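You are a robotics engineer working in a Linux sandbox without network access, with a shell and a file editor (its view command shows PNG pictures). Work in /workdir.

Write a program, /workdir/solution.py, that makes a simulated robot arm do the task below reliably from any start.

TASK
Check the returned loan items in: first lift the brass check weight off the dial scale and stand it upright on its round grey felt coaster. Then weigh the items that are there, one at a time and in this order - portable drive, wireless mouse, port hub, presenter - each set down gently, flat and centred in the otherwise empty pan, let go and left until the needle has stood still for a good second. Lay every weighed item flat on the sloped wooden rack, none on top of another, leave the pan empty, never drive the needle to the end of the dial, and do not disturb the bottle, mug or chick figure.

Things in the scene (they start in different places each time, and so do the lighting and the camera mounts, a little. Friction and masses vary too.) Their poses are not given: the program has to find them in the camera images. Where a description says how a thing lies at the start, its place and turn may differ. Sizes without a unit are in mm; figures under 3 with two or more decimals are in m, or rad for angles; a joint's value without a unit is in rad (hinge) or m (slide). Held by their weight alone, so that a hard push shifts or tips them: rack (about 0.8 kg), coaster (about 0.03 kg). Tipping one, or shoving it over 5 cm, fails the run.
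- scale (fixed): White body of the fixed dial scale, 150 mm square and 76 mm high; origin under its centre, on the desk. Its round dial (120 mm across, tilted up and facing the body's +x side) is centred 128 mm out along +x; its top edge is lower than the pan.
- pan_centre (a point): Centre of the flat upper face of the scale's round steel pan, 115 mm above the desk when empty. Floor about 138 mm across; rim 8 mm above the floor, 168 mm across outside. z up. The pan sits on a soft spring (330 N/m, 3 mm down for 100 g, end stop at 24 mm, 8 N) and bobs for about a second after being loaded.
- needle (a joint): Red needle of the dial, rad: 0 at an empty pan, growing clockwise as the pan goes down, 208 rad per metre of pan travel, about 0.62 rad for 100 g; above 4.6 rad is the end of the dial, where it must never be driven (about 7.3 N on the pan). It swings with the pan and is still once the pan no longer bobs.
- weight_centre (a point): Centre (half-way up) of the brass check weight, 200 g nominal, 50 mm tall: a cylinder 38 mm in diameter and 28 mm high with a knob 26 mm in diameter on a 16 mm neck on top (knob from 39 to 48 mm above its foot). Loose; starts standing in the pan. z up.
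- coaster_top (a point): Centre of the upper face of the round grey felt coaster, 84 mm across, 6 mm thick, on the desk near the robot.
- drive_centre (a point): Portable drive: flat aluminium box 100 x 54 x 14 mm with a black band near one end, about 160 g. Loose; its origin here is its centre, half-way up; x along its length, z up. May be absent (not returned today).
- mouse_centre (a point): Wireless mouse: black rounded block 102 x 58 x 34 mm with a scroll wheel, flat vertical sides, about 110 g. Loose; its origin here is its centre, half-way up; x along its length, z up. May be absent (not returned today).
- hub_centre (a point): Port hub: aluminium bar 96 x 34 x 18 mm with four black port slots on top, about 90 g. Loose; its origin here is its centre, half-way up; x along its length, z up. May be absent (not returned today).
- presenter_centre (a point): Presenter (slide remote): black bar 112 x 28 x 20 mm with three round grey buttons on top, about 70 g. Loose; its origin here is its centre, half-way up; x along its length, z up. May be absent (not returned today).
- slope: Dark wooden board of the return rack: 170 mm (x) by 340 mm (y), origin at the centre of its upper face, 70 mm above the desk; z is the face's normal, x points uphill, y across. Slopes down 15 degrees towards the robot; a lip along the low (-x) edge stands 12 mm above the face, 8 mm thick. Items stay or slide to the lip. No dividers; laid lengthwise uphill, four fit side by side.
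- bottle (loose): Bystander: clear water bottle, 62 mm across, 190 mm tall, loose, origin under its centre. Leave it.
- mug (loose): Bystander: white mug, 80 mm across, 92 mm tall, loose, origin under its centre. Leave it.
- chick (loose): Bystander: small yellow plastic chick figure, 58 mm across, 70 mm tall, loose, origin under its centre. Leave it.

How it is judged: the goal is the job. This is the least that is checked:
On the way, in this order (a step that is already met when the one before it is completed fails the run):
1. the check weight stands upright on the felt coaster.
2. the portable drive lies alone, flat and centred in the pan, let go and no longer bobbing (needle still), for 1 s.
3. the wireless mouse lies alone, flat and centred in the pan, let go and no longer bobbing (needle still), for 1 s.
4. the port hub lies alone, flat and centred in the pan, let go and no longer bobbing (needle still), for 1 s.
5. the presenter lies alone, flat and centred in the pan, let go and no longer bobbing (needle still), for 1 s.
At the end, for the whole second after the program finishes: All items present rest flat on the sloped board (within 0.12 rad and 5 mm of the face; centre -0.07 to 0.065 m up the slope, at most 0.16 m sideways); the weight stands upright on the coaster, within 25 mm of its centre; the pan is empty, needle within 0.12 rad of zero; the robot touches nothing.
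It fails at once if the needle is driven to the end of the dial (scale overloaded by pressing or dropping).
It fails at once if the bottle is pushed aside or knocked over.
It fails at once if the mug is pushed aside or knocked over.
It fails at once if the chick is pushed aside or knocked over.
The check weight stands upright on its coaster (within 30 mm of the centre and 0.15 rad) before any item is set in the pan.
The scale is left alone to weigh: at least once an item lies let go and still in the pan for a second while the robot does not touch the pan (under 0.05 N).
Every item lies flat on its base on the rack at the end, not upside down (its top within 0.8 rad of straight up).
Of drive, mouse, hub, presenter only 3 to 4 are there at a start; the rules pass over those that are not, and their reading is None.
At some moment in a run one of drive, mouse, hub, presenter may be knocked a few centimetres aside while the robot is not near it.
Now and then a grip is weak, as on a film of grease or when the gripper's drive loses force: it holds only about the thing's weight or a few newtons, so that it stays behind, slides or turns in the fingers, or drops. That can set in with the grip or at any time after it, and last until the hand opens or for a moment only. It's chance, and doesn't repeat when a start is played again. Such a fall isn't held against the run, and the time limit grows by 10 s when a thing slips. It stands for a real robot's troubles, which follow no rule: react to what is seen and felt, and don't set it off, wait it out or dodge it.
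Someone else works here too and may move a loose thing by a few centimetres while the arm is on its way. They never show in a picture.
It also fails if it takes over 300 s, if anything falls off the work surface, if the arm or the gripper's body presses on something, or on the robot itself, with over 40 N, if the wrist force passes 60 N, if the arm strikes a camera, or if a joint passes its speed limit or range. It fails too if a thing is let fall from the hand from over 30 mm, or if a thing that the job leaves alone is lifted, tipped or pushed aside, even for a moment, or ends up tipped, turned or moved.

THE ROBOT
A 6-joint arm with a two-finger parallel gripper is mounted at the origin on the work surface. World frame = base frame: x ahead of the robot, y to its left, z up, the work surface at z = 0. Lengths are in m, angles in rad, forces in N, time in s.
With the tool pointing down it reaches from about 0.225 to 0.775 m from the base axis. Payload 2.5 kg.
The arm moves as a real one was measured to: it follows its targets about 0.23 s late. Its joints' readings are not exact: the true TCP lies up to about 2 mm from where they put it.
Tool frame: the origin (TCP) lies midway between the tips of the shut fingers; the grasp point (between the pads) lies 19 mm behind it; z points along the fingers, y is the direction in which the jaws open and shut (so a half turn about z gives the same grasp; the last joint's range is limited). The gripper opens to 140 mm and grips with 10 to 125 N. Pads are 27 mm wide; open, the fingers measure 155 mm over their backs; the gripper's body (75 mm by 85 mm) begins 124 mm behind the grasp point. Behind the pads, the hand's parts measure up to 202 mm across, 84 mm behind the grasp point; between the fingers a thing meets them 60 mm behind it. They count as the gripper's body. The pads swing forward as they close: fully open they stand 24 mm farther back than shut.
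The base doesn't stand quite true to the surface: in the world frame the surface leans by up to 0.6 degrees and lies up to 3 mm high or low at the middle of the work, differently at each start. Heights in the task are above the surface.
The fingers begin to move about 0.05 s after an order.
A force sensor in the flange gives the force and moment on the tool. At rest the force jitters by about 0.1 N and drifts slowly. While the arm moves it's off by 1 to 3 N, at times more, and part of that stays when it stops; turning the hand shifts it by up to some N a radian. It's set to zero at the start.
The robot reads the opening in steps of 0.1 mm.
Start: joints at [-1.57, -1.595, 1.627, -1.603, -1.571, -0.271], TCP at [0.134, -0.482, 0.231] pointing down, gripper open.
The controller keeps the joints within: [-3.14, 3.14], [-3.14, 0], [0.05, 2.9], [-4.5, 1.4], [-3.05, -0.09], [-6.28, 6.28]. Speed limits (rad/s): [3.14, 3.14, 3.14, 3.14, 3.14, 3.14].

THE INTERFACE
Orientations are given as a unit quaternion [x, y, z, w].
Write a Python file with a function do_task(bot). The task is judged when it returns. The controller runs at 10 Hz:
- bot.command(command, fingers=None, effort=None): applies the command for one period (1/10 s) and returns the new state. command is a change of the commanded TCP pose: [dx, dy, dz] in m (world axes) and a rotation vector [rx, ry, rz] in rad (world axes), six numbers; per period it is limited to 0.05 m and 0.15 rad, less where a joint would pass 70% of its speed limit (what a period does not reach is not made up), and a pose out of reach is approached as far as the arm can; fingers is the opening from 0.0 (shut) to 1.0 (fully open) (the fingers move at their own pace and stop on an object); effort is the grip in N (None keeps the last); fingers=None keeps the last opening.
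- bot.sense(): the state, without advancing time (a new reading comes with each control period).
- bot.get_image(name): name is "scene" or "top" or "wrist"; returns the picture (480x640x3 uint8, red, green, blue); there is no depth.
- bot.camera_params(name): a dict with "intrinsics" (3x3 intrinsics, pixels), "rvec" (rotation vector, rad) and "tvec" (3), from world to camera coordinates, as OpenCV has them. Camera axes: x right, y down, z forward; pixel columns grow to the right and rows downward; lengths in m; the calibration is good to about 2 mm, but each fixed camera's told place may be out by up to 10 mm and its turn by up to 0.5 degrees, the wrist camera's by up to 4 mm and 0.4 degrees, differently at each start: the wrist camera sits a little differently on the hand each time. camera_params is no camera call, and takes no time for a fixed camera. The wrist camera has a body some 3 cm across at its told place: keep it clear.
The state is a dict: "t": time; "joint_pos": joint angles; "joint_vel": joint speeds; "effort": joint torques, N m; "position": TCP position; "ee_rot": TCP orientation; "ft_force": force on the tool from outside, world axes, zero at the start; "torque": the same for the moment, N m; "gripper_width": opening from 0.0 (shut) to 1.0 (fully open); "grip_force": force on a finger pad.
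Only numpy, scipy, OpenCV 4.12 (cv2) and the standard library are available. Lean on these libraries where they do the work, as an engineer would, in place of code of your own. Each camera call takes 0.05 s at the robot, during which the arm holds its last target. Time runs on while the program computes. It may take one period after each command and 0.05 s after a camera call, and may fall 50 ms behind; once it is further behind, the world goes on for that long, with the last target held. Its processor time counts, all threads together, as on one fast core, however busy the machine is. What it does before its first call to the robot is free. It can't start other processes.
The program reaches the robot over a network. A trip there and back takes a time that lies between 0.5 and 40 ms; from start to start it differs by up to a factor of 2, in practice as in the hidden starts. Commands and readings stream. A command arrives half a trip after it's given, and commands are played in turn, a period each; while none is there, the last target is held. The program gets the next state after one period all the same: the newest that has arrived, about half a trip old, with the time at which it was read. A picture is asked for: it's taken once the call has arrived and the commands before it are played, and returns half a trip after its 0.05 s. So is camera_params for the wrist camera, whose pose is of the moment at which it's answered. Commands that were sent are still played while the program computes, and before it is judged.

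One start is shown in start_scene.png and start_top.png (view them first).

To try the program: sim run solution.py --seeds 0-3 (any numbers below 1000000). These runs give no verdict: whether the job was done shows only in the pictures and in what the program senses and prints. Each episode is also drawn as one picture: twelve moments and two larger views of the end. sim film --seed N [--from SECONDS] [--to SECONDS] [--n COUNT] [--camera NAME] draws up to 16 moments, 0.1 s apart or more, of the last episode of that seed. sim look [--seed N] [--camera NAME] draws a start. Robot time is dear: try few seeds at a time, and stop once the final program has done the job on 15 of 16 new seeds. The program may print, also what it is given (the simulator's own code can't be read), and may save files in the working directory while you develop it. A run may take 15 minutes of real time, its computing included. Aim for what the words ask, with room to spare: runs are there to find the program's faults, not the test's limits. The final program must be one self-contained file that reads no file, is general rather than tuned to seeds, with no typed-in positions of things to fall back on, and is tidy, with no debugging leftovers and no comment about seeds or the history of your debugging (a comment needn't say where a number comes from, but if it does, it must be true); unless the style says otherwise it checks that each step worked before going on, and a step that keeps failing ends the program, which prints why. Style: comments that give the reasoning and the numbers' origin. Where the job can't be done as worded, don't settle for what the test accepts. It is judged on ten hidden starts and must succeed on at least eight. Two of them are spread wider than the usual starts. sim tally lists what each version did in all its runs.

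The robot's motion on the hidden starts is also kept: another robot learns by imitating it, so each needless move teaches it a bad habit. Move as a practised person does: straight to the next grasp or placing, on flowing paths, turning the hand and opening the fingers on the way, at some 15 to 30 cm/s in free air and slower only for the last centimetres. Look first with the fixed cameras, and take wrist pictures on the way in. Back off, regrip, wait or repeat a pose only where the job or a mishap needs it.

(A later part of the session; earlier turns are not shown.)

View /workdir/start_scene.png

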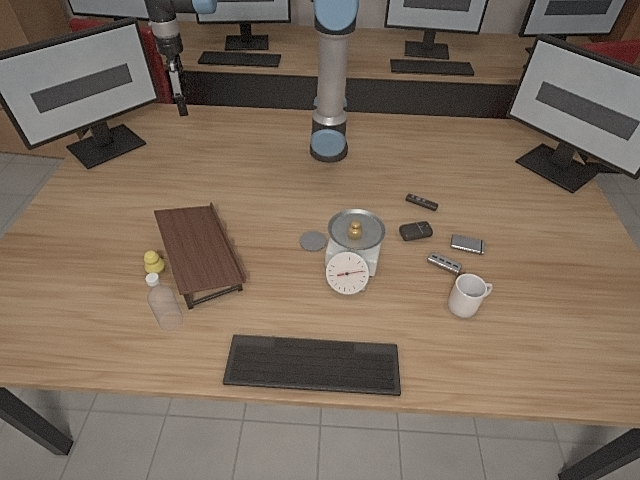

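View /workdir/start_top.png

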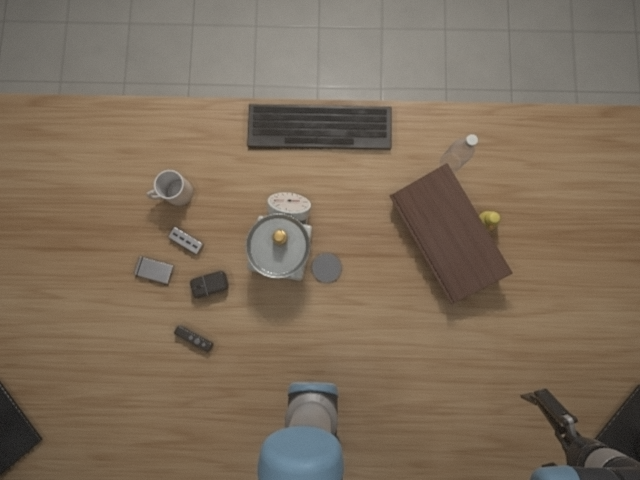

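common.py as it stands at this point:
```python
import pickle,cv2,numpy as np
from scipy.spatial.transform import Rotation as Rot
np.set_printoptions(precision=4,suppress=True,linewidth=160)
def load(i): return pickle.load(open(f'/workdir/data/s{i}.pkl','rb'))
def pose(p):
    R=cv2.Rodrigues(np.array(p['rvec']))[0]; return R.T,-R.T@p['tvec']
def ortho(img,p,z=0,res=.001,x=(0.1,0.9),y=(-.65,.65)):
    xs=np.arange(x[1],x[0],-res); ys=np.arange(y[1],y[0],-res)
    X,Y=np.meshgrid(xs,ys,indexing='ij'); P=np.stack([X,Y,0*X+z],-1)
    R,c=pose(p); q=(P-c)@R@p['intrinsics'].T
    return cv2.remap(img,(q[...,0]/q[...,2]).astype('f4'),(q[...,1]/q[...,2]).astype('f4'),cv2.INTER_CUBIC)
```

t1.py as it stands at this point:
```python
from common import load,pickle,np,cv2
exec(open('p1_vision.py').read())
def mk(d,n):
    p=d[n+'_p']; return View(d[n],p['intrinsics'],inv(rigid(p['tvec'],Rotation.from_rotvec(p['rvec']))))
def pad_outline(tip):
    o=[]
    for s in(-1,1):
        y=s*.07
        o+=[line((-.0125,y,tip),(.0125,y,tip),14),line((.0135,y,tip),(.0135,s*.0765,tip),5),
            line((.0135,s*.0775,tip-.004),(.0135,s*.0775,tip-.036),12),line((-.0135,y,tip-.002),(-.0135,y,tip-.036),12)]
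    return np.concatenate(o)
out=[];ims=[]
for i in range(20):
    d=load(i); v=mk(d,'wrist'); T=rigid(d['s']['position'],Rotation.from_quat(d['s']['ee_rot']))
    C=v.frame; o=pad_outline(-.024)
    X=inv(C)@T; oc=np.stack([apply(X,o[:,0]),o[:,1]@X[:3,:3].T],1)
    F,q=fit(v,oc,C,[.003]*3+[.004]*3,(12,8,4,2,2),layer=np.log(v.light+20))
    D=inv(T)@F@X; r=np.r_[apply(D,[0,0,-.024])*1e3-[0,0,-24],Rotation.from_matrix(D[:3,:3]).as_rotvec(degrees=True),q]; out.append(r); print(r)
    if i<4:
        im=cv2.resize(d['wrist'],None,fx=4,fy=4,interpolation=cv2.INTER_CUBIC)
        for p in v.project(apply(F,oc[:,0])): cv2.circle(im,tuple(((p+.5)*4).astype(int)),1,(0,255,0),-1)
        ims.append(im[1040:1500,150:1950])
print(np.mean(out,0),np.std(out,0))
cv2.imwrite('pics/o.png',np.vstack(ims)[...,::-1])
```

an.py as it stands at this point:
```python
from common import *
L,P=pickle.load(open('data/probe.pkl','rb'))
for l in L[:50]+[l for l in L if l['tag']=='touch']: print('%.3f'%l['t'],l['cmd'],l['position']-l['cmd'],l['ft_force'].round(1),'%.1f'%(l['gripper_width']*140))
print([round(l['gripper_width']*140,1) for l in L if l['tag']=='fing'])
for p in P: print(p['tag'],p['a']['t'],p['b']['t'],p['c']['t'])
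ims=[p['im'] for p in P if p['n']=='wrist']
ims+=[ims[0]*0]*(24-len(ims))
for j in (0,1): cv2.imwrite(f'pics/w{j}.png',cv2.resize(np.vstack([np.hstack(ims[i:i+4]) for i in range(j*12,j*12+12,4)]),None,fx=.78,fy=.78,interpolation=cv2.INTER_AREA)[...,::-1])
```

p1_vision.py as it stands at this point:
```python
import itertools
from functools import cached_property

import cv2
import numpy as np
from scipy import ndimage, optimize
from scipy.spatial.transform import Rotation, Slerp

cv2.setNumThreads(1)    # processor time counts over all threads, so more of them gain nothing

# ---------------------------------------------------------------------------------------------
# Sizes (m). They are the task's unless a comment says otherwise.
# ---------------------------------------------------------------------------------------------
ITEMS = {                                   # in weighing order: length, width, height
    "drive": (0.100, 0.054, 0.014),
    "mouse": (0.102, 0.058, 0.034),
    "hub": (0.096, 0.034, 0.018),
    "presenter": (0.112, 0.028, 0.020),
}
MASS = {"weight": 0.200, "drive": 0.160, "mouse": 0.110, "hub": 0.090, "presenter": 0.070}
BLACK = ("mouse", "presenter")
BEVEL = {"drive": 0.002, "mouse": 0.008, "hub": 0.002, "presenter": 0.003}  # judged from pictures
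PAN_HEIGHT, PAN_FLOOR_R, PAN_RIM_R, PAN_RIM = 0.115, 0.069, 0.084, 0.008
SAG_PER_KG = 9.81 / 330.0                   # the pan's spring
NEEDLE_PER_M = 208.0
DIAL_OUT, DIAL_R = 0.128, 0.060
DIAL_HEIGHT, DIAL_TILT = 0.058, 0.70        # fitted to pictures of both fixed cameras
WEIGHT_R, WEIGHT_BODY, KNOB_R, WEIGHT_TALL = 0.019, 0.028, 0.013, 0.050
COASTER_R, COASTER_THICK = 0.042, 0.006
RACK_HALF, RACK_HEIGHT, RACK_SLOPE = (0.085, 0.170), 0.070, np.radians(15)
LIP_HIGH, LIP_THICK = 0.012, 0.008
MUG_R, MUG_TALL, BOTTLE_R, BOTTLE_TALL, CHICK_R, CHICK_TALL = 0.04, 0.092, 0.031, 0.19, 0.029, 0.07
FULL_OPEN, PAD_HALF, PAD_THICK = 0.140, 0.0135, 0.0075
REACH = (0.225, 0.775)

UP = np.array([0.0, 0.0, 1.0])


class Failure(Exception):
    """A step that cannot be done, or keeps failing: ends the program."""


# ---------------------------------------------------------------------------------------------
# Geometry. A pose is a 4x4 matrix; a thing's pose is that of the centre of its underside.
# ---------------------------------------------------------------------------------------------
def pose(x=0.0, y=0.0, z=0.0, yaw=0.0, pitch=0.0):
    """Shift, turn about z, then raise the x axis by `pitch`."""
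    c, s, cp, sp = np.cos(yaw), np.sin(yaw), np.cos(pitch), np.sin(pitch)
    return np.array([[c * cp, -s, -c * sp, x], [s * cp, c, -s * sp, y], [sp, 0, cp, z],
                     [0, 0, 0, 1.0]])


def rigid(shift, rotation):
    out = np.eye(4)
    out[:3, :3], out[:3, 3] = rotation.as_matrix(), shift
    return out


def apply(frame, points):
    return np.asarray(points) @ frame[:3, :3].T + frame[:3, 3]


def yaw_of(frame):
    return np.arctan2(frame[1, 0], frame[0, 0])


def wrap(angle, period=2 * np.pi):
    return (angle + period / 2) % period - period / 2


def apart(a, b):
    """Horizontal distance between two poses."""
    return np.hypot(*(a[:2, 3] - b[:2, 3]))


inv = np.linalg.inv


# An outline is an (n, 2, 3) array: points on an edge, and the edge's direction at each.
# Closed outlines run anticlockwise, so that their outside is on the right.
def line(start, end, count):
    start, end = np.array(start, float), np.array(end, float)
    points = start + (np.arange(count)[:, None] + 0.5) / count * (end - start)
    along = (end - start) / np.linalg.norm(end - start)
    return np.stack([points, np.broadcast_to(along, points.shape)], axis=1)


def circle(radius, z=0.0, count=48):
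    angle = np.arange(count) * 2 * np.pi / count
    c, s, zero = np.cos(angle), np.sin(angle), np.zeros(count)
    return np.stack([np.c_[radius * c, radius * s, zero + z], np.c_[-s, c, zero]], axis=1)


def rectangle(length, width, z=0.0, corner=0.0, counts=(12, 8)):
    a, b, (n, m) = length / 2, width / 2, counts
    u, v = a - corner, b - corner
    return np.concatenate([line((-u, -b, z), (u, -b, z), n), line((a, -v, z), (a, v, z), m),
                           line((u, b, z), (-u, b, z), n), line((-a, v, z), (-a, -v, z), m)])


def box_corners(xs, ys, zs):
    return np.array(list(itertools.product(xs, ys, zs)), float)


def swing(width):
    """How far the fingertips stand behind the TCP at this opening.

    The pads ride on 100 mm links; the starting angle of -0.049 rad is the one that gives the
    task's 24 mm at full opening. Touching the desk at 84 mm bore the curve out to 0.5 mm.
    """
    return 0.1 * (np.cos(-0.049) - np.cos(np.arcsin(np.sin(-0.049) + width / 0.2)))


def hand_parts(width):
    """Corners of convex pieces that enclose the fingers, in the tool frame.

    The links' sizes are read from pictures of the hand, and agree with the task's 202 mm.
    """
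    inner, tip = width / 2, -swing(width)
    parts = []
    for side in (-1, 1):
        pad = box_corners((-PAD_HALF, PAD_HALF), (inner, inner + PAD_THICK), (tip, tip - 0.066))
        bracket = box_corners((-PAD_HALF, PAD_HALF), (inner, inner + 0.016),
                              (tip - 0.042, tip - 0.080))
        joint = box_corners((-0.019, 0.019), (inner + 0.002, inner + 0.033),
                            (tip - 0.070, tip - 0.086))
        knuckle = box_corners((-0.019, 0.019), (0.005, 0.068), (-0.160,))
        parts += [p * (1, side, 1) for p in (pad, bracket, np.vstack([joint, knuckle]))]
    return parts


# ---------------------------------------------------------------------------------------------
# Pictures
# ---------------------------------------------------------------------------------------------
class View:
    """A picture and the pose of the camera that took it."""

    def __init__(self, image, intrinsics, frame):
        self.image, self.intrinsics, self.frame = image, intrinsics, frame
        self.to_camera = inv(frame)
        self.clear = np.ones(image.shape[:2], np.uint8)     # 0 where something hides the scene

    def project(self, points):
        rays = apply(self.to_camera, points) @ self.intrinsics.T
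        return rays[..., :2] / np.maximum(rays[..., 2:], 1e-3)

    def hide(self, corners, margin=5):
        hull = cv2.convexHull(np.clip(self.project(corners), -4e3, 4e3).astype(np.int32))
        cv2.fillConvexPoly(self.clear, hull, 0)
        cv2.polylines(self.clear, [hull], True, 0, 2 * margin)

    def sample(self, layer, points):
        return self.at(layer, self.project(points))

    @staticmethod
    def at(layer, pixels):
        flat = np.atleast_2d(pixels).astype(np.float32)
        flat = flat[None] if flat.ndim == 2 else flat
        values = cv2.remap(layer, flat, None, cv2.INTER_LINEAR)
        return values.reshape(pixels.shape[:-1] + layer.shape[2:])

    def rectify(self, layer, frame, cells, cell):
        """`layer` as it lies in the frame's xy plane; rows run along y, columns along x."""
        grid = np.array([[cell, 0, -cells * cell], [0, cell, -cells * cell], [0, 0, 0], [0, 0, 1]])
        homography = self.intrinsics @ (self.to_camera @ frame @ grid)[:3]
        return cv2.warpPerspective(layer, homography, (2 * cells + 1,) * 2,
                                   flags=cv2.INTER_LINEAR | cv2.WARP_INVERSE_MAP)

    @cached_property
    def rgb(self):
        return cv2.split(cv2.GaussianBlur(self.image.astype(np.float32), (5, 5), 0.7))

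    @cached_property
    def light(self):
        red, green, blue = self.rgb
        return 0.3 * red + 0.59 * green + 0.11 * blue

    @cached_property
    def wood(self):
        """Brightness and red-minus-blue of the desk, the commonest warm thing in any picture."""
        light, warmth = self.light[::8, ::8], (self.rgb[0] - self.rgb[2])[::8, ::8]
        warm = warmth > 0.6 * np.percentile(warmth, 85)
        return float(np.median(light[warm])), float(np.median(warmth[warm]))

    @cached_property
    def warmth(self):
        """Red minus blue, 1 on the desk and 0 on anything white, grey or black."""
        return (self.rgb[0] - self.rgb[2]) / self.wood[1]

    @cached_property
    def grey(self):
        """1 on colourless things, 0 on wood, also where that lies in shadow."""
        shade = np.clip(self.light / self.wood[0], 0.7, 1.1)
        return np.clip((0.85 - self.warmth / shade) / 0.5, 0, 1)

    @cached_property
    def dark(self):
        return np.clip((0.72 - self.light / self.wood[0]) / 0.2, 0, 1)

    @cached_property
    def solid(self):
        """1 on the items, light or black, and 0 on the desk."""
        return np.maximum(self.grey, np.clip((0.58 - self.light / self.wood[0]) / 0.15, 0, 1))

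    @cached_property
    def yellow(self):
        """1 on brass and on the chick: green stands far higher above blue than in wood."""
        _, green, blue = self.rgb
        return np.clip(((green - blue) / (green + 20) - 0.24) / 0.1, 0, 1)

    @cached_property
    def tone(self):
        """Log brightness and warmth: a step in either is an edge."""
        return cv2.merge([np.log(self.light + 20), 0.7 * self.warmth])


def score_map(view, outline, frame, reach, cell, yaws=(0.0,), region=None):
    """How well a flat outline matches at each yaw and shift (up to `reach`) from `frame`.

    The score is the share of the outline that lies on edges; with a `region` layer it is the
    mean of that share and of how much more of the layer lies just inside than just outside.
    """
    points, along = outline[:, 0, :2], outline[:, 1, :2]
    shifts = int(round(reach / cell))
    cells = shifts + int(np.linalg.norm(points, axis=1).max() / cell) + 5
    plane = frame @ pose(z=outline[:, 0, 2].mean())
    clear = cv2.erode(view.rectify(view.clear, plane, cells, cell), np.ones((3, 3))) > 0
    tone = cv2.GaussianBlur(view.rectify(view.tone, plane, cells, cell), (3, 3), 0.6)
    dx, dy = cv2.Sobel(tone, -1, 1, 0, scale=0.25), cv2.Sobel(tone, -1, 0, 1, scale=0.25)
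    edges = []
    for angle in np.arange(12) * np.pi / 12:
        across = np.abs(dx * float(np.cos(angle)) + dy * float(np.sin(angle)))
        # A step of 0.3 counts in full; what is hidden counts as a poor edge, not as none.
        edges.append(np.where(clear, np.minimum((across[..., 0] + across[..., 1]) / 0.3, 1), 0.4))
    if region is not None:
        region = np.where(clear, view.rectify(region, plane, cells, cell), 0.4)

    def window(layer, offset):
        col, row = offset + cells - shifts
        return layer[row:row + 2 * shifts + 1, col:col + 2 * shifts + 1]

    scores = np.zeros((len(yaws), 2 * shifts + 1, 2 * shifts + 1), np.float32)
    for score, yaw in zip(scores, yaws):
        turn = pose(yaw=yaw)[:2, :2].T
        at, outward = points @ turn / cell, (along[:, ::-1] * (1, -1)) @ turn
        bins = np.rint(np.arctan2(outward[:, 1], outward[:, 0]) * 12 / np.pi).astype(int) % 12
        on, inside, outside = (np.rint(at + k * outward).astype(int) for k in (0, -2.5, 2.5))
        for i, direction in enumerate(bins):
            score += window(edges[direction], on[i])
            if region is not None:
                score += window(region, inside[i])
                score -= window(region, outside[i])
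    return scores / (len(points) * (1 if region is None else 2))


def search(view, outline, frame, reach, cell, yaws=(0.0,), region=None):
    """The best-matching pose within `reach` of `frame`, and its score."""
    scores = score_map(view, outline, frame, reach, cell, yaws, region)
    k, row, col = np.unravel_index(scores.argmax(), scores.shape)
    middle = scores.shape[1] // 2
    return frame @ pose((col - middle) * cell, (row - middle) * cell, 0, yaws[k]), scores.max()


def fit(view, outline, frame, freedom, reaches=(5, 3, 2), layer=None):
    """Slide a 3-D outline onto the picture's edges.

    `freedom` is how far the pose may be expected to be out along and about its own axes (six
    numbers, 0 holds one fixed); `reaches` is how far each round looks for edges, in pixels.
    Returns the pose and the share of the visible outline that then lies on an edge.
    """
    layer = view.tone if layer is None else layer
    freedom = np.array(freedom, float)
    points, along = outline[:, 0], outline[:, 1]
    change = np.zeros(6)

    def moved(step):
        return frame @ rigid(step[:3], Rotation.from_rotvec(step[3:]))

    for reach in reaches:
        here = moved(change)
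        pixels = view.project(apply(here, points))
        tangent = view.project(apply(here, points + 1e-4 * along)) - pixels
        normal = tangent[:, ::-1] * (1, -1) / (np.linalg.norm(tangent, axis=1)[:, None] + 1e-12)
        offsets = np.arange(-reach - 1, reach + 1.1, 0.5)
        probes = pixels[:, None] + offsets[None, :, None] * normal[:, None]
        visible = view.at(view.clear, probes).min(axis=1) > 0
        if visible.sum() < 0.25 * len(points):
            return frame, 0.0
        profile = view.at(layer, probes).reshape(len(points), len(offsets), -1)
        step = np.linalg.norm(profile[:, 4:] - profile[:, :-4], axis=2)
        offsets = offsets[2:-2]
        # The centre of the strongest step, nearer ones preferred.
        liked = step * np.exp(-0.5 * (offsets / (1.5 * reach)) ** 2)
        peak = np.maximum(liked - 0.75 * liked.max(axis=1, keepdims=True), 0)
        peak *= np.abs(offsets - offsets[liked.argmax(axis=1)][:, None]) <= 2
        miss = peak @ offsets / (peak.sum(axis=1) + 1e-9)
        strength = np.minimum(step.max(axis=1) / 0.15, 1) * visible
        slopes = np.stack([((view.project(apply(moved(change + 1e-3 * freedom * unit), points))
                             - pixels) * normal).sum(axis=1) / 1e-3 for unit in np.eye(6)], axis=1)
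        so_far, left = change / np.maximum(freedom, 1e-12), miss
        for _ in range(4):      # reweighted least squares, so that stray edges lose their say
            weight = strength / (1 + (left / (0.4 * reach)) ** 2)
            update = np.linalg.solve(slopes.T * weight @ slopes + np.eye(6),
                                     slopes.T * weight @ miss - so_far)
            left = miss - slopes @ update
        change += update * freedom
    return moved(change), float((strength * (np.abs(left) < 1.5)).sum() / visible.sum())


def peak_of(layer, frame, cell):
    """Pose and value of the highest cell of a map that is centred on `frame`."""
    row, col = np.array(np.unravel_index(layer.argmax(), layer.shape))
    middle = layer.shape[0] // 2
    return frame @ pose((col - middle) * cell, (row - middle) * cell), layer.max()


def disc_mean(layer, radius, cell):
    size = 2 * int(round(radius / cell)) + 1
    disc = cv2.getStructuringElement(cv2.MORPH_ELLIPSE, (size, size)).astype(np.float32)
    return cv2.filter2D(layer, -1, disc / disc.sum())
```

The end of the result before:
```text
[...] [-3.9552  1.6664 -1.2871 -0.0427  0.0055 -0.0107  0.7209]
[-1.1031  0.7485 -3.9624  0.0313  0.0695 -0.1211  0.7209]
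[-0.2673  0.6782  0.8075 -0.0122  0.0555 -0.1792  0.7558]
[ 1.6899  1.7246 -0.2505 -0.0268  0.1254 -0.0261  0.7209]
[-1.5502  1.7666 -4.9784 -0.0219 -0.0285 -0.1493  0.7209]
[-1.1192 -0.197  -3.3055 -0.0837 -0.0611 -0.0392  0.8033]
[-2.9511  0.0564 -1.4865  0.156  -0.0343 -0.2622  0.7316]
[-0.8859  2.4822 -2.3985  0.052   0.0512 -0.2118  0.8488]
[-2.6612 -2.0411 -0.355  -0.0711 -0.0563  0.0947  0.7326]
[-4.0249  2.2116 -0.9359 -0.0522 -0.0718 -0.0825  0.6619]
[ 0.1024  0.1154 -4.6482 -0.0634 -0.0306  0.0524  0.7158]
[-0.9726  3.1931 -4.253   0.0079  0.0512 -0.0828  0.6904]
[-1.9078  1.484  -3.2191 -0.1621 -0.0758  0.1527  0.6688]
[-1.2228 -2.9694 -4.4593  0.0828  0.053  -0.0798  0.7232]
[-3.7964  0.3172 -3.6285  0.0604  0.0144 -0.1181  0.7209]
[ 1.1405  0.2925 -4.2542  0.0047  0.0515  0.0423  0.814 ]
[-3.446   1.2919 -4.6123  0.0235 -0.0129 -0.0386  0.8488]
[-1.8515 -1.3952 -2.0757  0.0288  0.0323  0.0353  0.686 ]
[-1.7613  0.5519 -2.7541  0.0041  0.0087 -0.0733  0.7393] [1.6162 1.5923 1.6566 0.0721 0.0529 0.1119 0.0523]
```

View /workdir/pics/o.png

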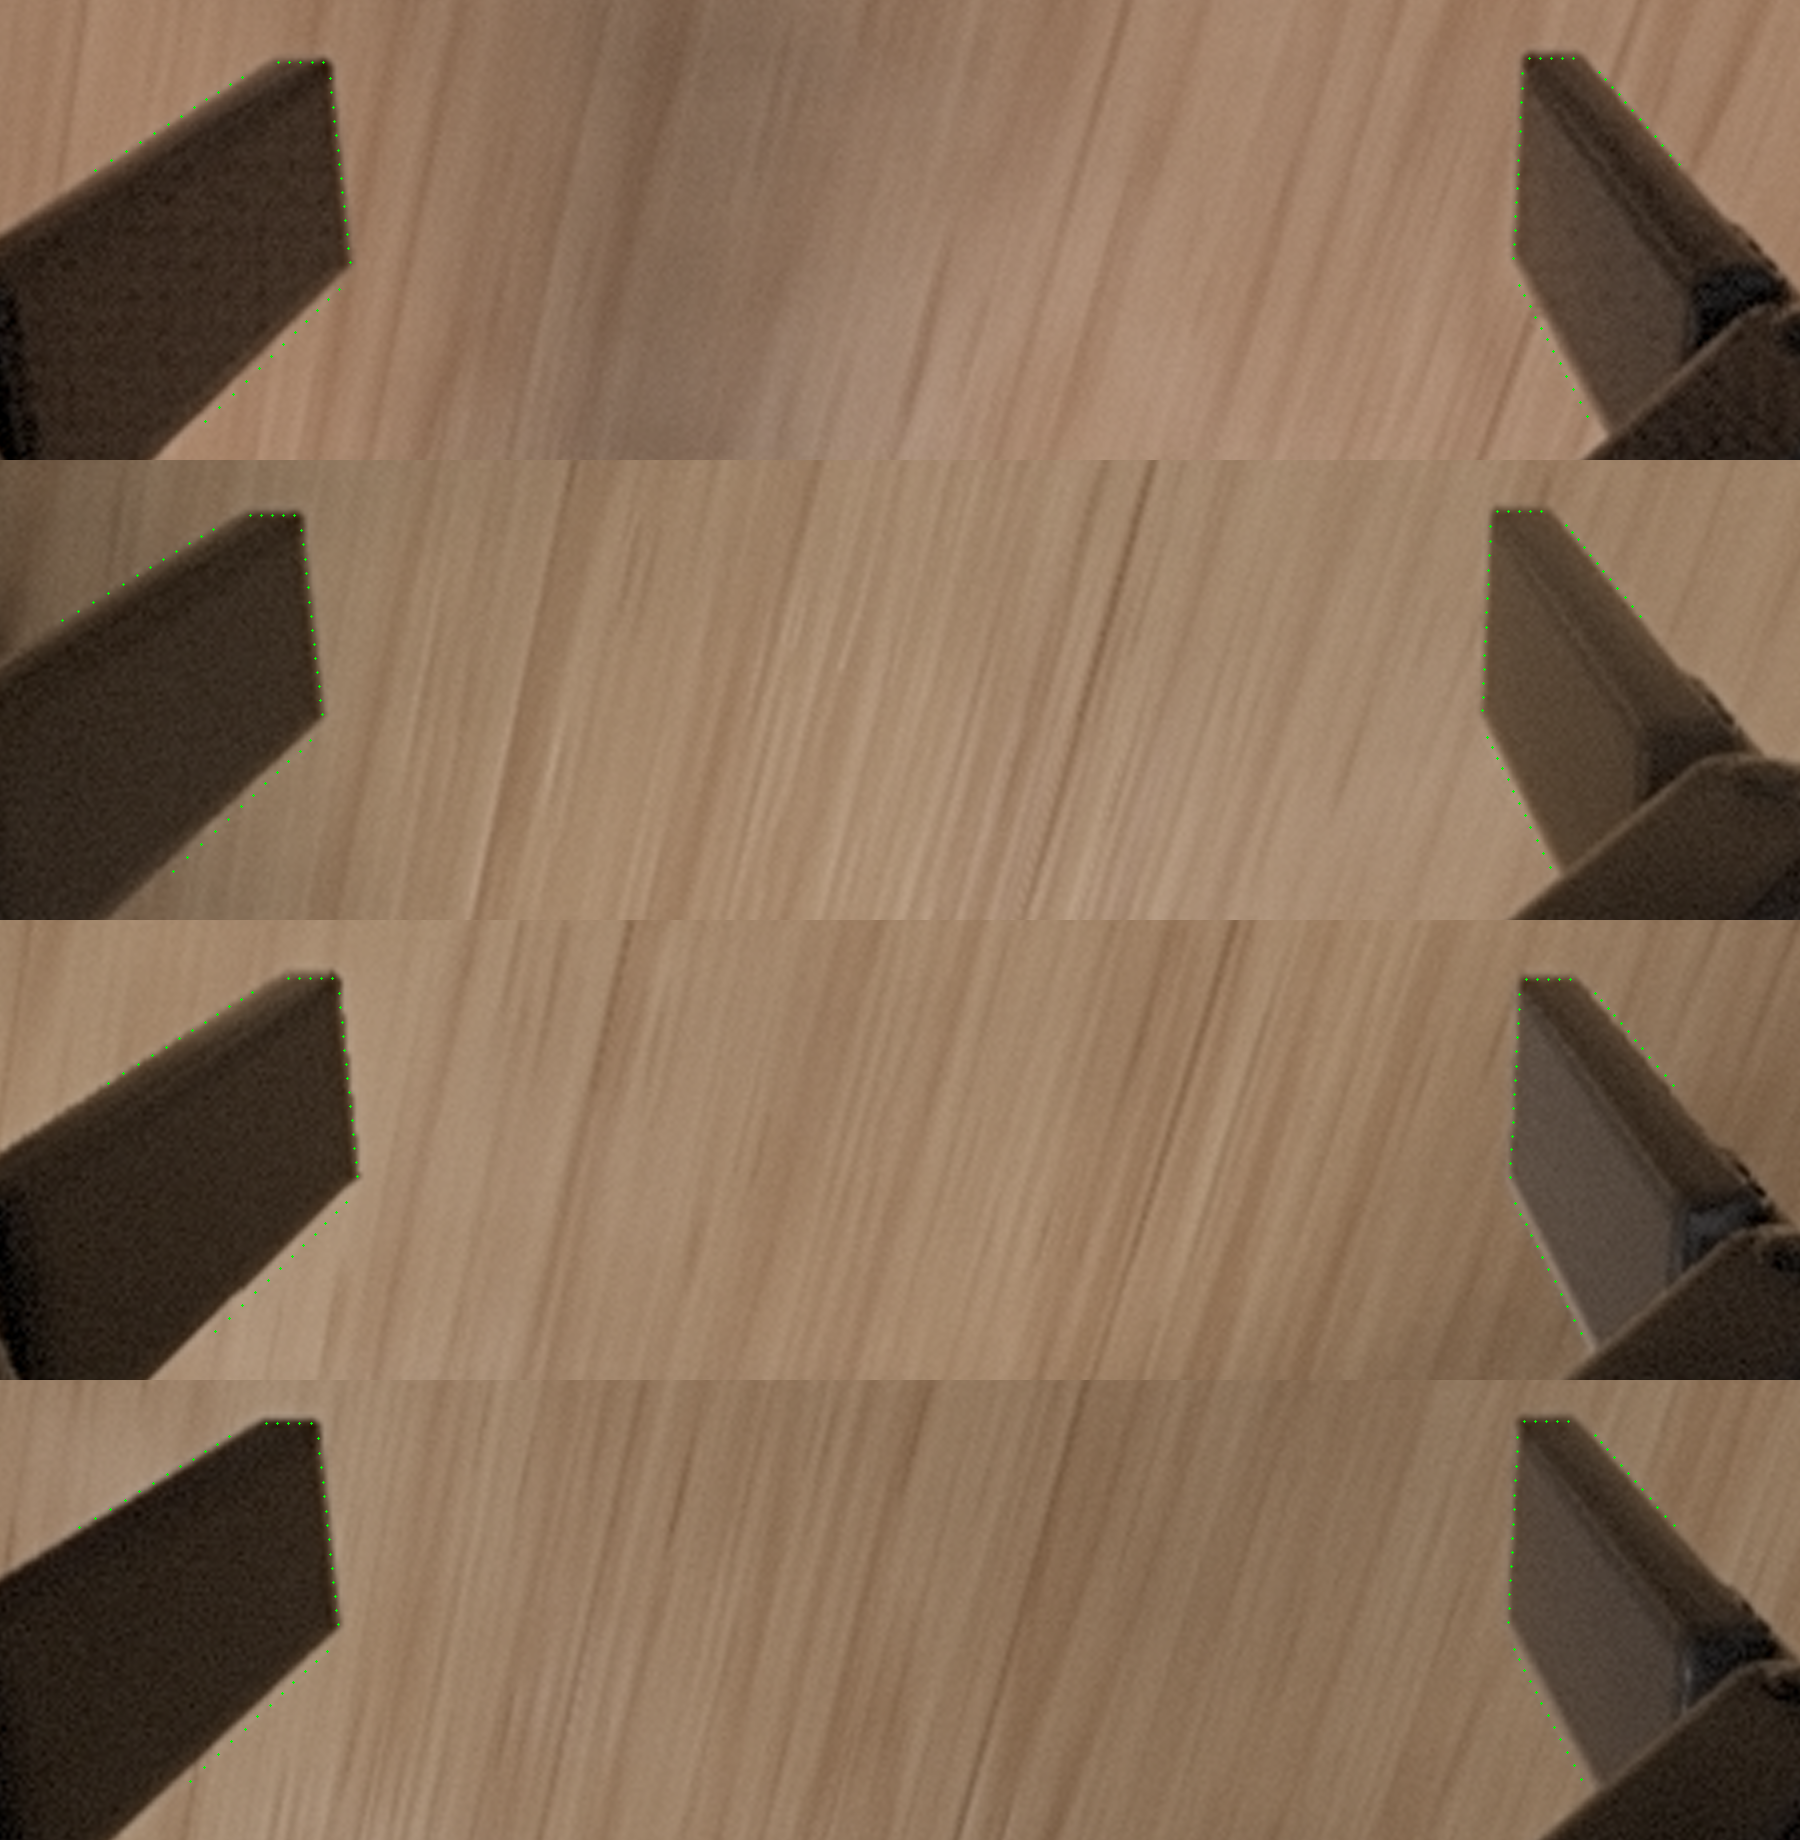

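```bash
cd /workdir; cat > t2.py <<'E'
from common import load,pickle,np,cv2
exec(open('p1_vision.py').read())
L,P=pickle.load(open('data/probe.pkl','rb'))
def mk(p): return View(p['im'],p['p']['intrinsics'],inv(rigid(p['p']['tvec'],Rotation.from_rotvec(p['p']['rvec']))))
def pad_outline(w,h=.0135,xf=-.0135):
    o=[];tip=-swing(w)
    for s in(-1,1):
        y=s*w/2
        o+=[line((-.0125,y,tip),(.0125,y,tip),14),line((h,y,tip),(h,y+s*.0065,tip),8)]
    return np.concatenate(o)
for p in P:
  if p['tag'][0]=='f' or p['tag'] in('drive','hub'):
    v=mk(p); s=p['b']; T=rigid(s['position'],Rotation.from_quat(s['ee_rot'])); w=s['gripper_width']*.14
    r=[]
    for half in (slice(0,22),slice(22,44)):
      o=pad_outline(w)[half]
      T0=T@pose(-.003,.0015,-.003)
      F,q=fit(v,o,T0,[.003,.003,0]+[0]*3,(4,2,2),layer=v.light/100)
      r+=[(inv(T)@F)[:3,3]*1e3,q]
    print(p['tag'],w,r)
# photometric depth from the pair at 60 mm and at touch
a=[p for p in P if p['tag']=='f0.0'][0]; b=[p for p in P if p['tag']=='touch'][0]
va,vb=mk(a),mk(b)
for v in(va,vb): v.clear[250:]=0; v.clear[:,:200]=0; v.clear[:100]=0
def hp(v): return cv2.GaussianBlur(v.light,(0,0),1)-cv2.GaussianBlur(v.light,(0,0),5)
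ha,hb=hp(va),hp(vb)
for z in np.arange(-.004,.012,.001):
  best=[]
  for dx in np.arange(-.001,.0011,.0002):
    f=pose(*b['b']['position'][:2],z)
    A=va.rectify(ha,f,200,.0007);B=vb.rectify(hb,f@pose(dx),200,.0007);m=(va.rectify(va.clear,f,200,.0007)>0)&(vb.rectify(vb.clear,f,200,.0007)>0)
    best.append((round(np.corrcoef(A[m],B[m])[0,1],4),round(dx,4)))
  print(round(z,4),max(best))
E
python3 t2.py
```

```text
drive 0.083984 [array([-3.8287,  1.1736, -3.    ]), 1.0, array([-3.0928,  1.6579, -3.    ]), 0.9545454545454546]
hub 0.062988 [array([-3.6053,  1.1935, -3.    ]), 1.0, array([-3.2558,  3.455 , -3.    ]), 0.6652136715975675]
f1.0 0.140012 [array([-3.7182,  1.5419, -3.    ]), 1.0, array([-2.7385,  1.8176, -3.    ]), 1.0]
f0.7 0.09802 [array([-3.6956,  1.3457, -3.    ]), 1.0, array([-2.8649,  1.808 , -3.    ]), 0.99494422565807]
f0.4 0.056027999999999994 [array([-3.5333,  1.4001, -3.    ]), 1.0, array([-3.0175,  3.2754, -3.    ]), 0.8628501892089844]
f0.2 0.027956 [array([-3.5113,  1.3815, -3.    ]), 1.0, array([-3.2279,  0.3733, -3.    ]), 0.737551515752619]
f0.0 0.0 [array([-3.5453,  0.7209, -3.    ]), 0.6085025613958185, array([-3.3582,  0.723 , -3.    ]), 0.6067302877252753]
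-0.004 (np.float64(0.8972), np.float64(-0.0002))
-0.003 (np.float64(0.8978), np.float64(-0.0002))
-0.002 (np.float64(0.9032), np.float64(-0.0002))
-0.001 (np.float64(0.9018), np.float64(-0.0002))
0.0 (np.float64(0.9076), np.float64(-0.0002))
0.001 (np.float64(0.9062), np.float64(-0.0002))
0.002 (np.float64(0.9038), np.float64(-0.0002))
0.003 (np.float64(0.9085), np.float64(-0.0002))
0.004 (np.float64(0.9067), np.float64(-0.0002))
0.005 (np.float64(0.9036), np.float64(-0.0002))
0.006 (np.float64(0.907), np.float64(-0.0002))
0.007 (np.float64(0.9044), np.float64(-0.0002))
0.008 (np.float64(0.9022), np.float64(-0.0002))
0.009 (np.float64(0.9037), np.float64(-0.0002))
0.01 (np.float64(0.8998), np.float64(-0.0002))
0.011 (np.float64(0.9015), np.float64(-0.0002))
```

```bash
cd /workdir; cat > t3.py <<'E'
from common import load,pickle,np,cv2
import time
exec(open('p1_vision.py').read())
L,P=pickle.load(open('data/probe.pkl','rb'))
def pad_outline(tip):
    o=[]
    for s in(-1,1):
        y=s*.07
        o+=[line((-.0125,y,tip),(.0125,y,tip),14),line((.0135,y,tip),(.0135,s*.0765,tip),8)]
    return np.concatenate(o)
out=[]
for i in list(range(19,-1,-1)):
    d=load(i); p=d['wrist_p']; v=View(d['wrist'],p['intrinsics'],inv(rigid(p['tvec'],Rotation.from_rotvec(p['rvec'])))); T=rigid(d['s']['position'],Rotation.from_quat(d['s']['ee_rot']))
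    C=v.frame; o=pad_outline(-.024)
    X=inv(C)@T; oc=np.stack([apply(X,o[:,0]),o[:,1]@X[:3,:3].T],1)
    F,q=fit(v,oc,C,[.003]*3+[.004]*3,(14,8,4,2,2),layer=v.light/100)
    D=inv(T)@F@X; r=np.r_[apply(D,[0,0,-.024])*1e3-[0,0,-24],Rotation.from_matrix(D[:3,:3]).as_rotvec(degrees=True),q]; out.append(r)
print(np.mean(out,0),np.std(out,0),np.min(out,0),np.max(out,0),r)
mount=inv(T)@C@inv(F)@C; K=p['intrinsics']
def mk(p,u=1):
    a,b=p['a'],p['b']; T=rigid(a['position']*(1-u)+b['position']*u,Rotation.from_quat(a['ee_rot']))
    v=View(p['im'],K,T@mount)
    for h in hand_parts(b['gripper_width']*.14): v.hide(apply(T,h))
    v.T=T
    return v
things={'pan':(circle(.084,.008),pose(.5,.078,.109),[0]),'panin':(circle(.069,0),pose(.5,.078,.109),[0]),'coaster':(circle(.042,.005),pose(.54,-.058),[0])}
for n,xy in dict(drive=(.482,.46),mouse=(.51,.247),hub=(.32,.3),presenter=(.389,.213)).items():
    l,w,h=ITEMS[n]; things[n]=(rectangle(l,w,h-BEVEL[n],BEVEL[n]*1.5,(20,12)),pose(*xy),np.arange(24)*np.pi/24)
ims=[]
for n,(o,f0,yaws) in things.items():
  for p in P:
    if p['n']!='wrist' or p['tag'][0]=='f': continue
    v=mk(p,.15)
    if v.sample(v.clear,apply(f0,o[:,0])).mean()<.6: continue
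    t=time.time()
    f,s=search(v,o,f0,.03,.002,yaws,None if n=='panin' else v.solid)
    f1,q=fit(v,o,f,[.005,.005,.005,0,0,.1*(len(yaws)>1)])
    f2,q2=fit(v,o,f,[.005,.005,.005,0,0,.1*(len(yaws)>1)],(5,4,4),layer=v.warmth)
    print(n,p['tag'],'%.3f'%v.T[2,3],'%.2f'%s,f1[:3,3]*1e3,'%.2f'%q,f2[:3,3]*1e3,'%.2f'%q2,'%.0fms'%(1e3*(time.time()-t)))
v=mk(P[0]);cv2.imwrite('pics/o.png',np.hstack([(mk(p).image*(.5+.5*mk(p).clear[...,None])+60*(1-mk(p).clear[...,None])).astype('u1') for p in P if p['tag'] in('pan_lo','f1.0','f0.2')])[...,::-1])
E
python3 t3.py
```

View /workdir/pics/o.png

```text
[-1.5752  0.5886 -2.5455  0.0297 -0.0485 -0.1027  0.9923] [1.6276 1.5805 1.6563 0.0519 0.0319 0.1336 0.0234] [-4.0279 -2.9057 -4.654  -0.0614 -0.0945 -0.2985  0.9095] [2.0381 3.2038 1.0687 0.1186 0.0339 0.0924 1.    ] [-3.149   1.6347 -3.123   0.071  -0.0876 -0.291   1.    ]
pan pan_hi 0.260 0.65 [495.4616  80.1839 102.8505] 0.85 [495.6401  79.7762 109.3009] 0.61 21ms
pan mov 0.253 0.63 [495.5579  80.4207 103.6788] 0.78 [495.3925  79.8046 109.3681] 0.58 15ms
pan pan_lo 0.180 0.54 [494.6099  79.8544 104.3339] 0.88 [494.75    79.5627 109.3303] 0.56 17ms
pan mov 0.184 0.43 [494.2181  80.8358 108.1357] 0.93 [494.0704  80.542  109.0183] 0.50 14ms
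panin pan_hi 0.260 0.51 [497.1383  75.7165 128.0582] 0.95 [496.9913  76.2577 127.6101] 0.12 12ms
panin mov 0.253 0.50 [496.9186  76.0589 127.4034] 0.91 [497.0673  77.1409 125.2628] 0.10 12ms
panin pan_lo 0.180 0.51 [501.7179  65.4924 114.1647] 0.42 [497.3101  64.0617 111.9953] 0.25 14ms
panin mov 0.184 0.57 [501.0955  66.8024 107.3695] 0.52 [499.0145  66.1157 111.2686] 0.24 12ms
coaster mov 0.253 0.98 [535.1761 -62.8164   5.7385] 1.00 [535.8546 -61.6875   2.3733] 1.00 12ms
coaster pan_hi 0.260 0.96 [537.0368 -58.5562   4.2234] 1.00 [536.8691 -58.8501  -0.3035] 1.00 13ms
coaster mov 0.253 0.96 [536.877  -58.7321   4.1669] 1.00 [536.7393 -58.9478  -0.4378] 1.00 10ms
coaster pan_lo 0.180 0.97 [536.6308 -59.6886  -0.2518] 1.00 [536.2531 -59.3438  -1.0456] 1.00 15ms
coaster mov 0.184 0.97 [536.2809 -58.4189   2.2783] 1.00 [536.0835 -58.5651  -1.058 ] 1.00 10ms
coaster coaster 0.200 0.99 [536.6579 -59.7025   1.5029] 1.00 [536.6032 -59.7674   0.212 ] 1.00 13ms
coaster mov 0.200 0.98 [536.5146 -59.7312   2.9731] 0.98 [536.2442 -58.9912   0.9562] 1.00 10ms
coaster rack 0.200 0.76 [536.9414 -58.5079  -1.0957] 1.00 [536.8796 -64.644    5.7979] 1.00 15ms
drive mouse 0.200 0.70 [478.0132 453.945   -9.1739] 0.89 [478.7077 452.7204  -3.525 ] 0.87 32ms
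drive drive 0.120 1.00 [474.0779 455.3252  -7.0401] 0.86 [473.9935 456.4768  -0.2162] 1.00 37ms
drive mov 0.112 1.00 [474.013  455.2318  -5.8744] 0.84 [474.141  456.3809   1.0007] 1.00 49ms
drive drive_lo 0.050 1.00 [474.3983 454.8007  -5.2624] 0.80 [474.2837 455.9682  -0.2759] 0.97 39ms
mouse mouse 0.200 0.87 [499.4569 245.6487 -10.6791] 0.99 [499.2228 245.4576  -9.5874] 0.90 49ms
mouse mouse_lo 0.100 0.83 [500.0956 245.1491  -6.507 ] 0.85 [500.0127 245.1952  -4.8465] 0.70 51ms
mouse hub 0.100 1.00 [501.1159 245.7505  -4.1607] 0.68 [499.7078 246.4541  -0.8774] 0.65 37ms
mouse pres 0.080 0.98 [501.5236 245.8043  -8.5036] 0.92 [501.4512 246.1202  -8.0962] 0.96 50ms
hub mouse 0.200 0.72 [307.2578 297.4547  -5.05  ] 1.00 [309.0348 297.4904  -1.3988] 1.00 46ms
hub hub 0.100 0.90 [310.8178 295.8517  -4.341 ] 1.00 [311.7179 296.5306   0.2621] 0.97 42ms
hub pres 0.080 0.88 [309.4378 297.6484  -2.7378] 1.00 [310.7276 296.9632   0.3736] 0.98 43ms
presenter mouse 0.200 0.80 [391.2044 208.6357   1.9072] 0.74 [387.6993 211.3434   4.2608] 0.62 44ms
presenter hub 0.100 0.68 [380.6517 211.8184  -7.4429] 1.00 [380.8961 210.9215  -9.0528] 0.99 56ms
presenter pres 0.080 0.87 [380.3142 212.0206  -2.9835] 0.99 [379.7192 211.9067  -4.1117] 0.98 63ms
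```

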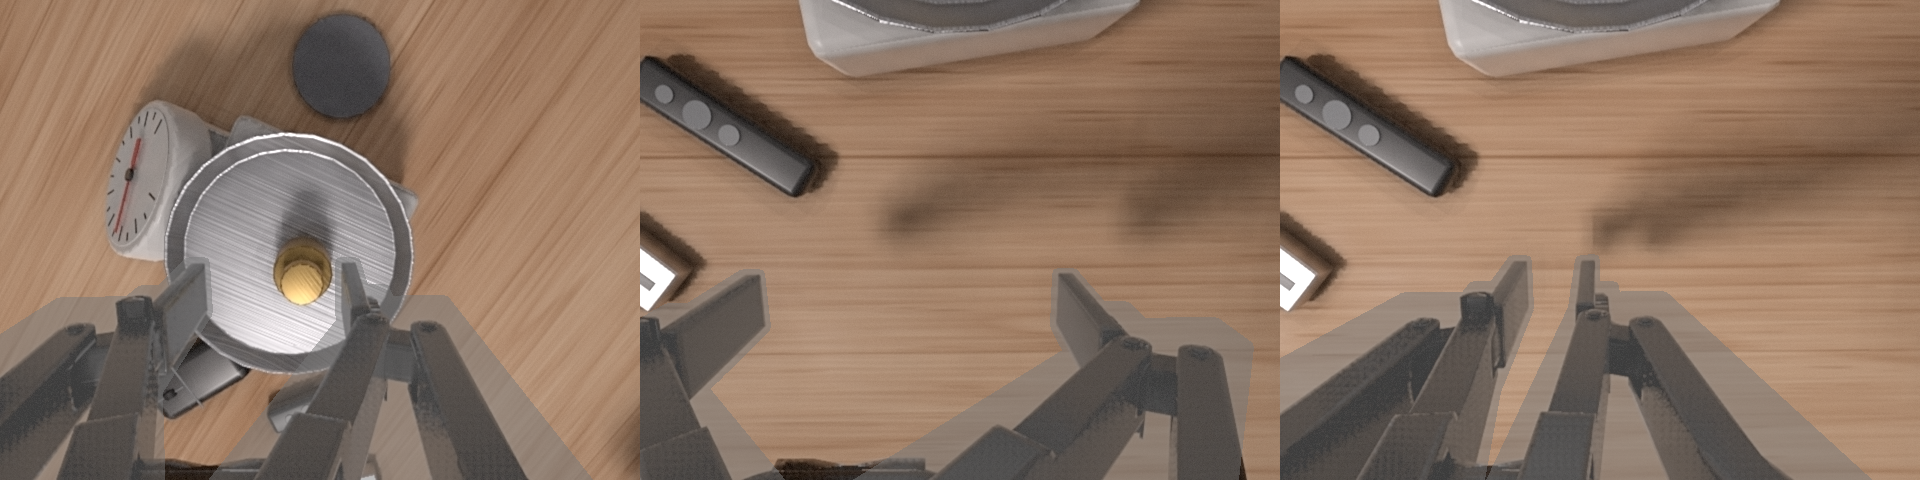

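```bash
cd /workdir; python3 - <<'E'
t=open('p1_vision.py').read()
t=t.replace('''    @cached_property
    def dark(self):
        return np.clip((0.72 - self.light / self.wood[0]) / 0.2, 0, 1)
''','''    @cached_property
    def not_desk(self):
        """1 on the rack as well as on colourless things: the rack's wood is red, not ochre."""
        ochre = cv2.blur(self.rgb[1] - self.rgb[2], (3, 3))
        shade = np.clip(self.light / self.wood[0], 0.7, 1.1)
        return np.clip((0.85 - ochre / np.percentile(ochre[::8, ::8], 75) / shade) / 0.3, 0, 1)
''')
t=t.replace('''    def sample(self, layer, points):''','''    def without(self, solids):
        """The same view, sharing its layers, with the given convex solids hidden."""
        _ = self.tone, self.solid
        other = copy.copy(self)
        other.clear = self.clear.copy()
        for corners in solids:
            other.hide(corners, margin=1)
        return other

    def locate(self, pixel, height):
        """Where a pixel's ray passes through a given height."""
        ray = self.frame[:3, :3] @ np.linalg.solve(self.intrinsics, [*pixel, 1.0])
        return self.frame[:3, 3] + ray * (height - self.frame[2, 3]) / ray[2]

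    def sample(self, layer, points):''').replace("import itertools","import copy\nimport itertools")
open('p1_vision.py','w').write(t)
E
cat > t4.py <<'E'
from common import load,pickle,np,cv2
import time
exec(open('p1_vision.py').read())
def mk(d,n):
    p=d[n+'_p']; return View(d[n],p['intrinsics'],inv(rigid(p['tvec'],Rotation.from_rotvec(p['rvec']))))
def draw(im,v,o,f,c=(0,255,0),k=2):
    for p in v.project(apply(f,o[:,0])): cv2.circle(im,tuple(((p+.5)*k).astype(int)),1,c,-1)
PAN=circle(.084,.008)
ims=[]
for i in range(20):
    d=load(i); top,sc=mk(d,'top'),mk(d,'scene')
    A=pose(.5,0,.11); cell=.004
    g=top.rectify(top.grey*np.minimum(top.light/top.wood[0],.7),A,120,cell); y=top.rectify(top.yellow,A,120,cell)
    f,s=peak_of(disc_mean(g,.075,cell)+.3*(disc_mean(y,.05,cell)>.03),A,cell)
    f,s=search(top,PAN,f,.07,.002,region=top.grey); f,q=fit(top,PAN,f,[.005,.005,0,0,0,0],(3,2))
    f2,s2=search(sc,PAN,f,.035,.002,region=sc.grey); f2,q2=fit(sc,PAN,f2,[.005,.005,0,0,0,0],(3,2))
    sh=f[:3,3]-f2[:3,3]; sc=View(sc.image,sc.intrinsics,pose(*sh)@sc.frame)
    D=pose(*f[:2,3])@pose(.128,0,.058,0,-.9)
    o=circle(.06)
    D,s3=search(sc,o,D,.05,.002,region=sc.grey); D,q3=fit(sc,o,D,[.005,.005,0.01,.2,.2,0],(3,2,2))
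    D2,q4=fit(top,o,D,[.005,.005,0.01,.2,.2,0],(4,3,2,2))
    print(i,f[:2,3],'%.2f %.2f'%(s,s2),sh[:2],'%.2f'%s3,D[:3,3]-pose(*f[:2,3])[:3,3],D[:3,2],D2[:3,3]-pose(*f[:2,3])[:3,3],D2[:3,2])
    r=[]
    for v,DD in((top,D2),(sc,D)):
        im=cv2.resize(v.image,None,fx=3,fy=3,interpolation=cv2.INTER_CUBIC); draw(im,v,PAN,f,k=3); draw(im,v,o,DD,k=3)
        c=(v.project(f[:3,3]+[.04,0,-.02])*3).astype(int); r.append(im[c[1]-160:c[1]+160,c[0]-120:c[0]+120])
    ims.append(np.hstack(r))
cv2.imwrite('pics/o.png',np.vstack([np.hstack(ims[i:i+4]) for i in range(0,20,4)])[...,::-1])
E
python3 t4.py
```

View /workdir/pics/o.png

```text
0 [0.5015 0.0785] 0.64 0.56 [ 0.0287 -0.0029] 0.55 [0.1268 0.0179 0.0702] [ 0.6868 -0.0047  0.7268] [0.1206 0.0193 0.0672] [0.7101 0.0692 0.7007]
1 [0.5702 0.1397] 0.63 0.61 [-0.0134  0.0136] 0.66 [ 0.1221 -0.0118  0.0679] [ 0.7187 -0.0971  0.6885] [ 0.1198 -0.0151  0.0641] [ 0.7468 -0.1679  0.6435]
2 [ 0.5803 -0.0699] 0.65 0.60 [ 0.0044 -0.0092] 0.70 [ 0.1213 -0.0189  0.0713] [0.7639 0.0418 0.644 ] [ 0.1207 -0.0196  0.0715] [ 0.7275 -0.0841  0.6809]
3 [0.0239 0.0486] 0.42 0.19 [0.0438 0.0324] 0.56 [ 0.1139 -0.0119  0.0793] [0.8414 0.0537 0.5378] [ 0.112  -0.0184  0.0787] [0.8895 0.1803 0.4199]
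Traceback (most recent call last):
  File "/workdir/t4.py", line 27, in <module>
    ims.append(np.hstack(r))
               ~~~~~~~~~^^^
ValueError: all the input array dimensions except for the concatenation axis must match exactly, but along dimension 0, the array at index 0 has size 315 and the array at index 1 has size 320
```

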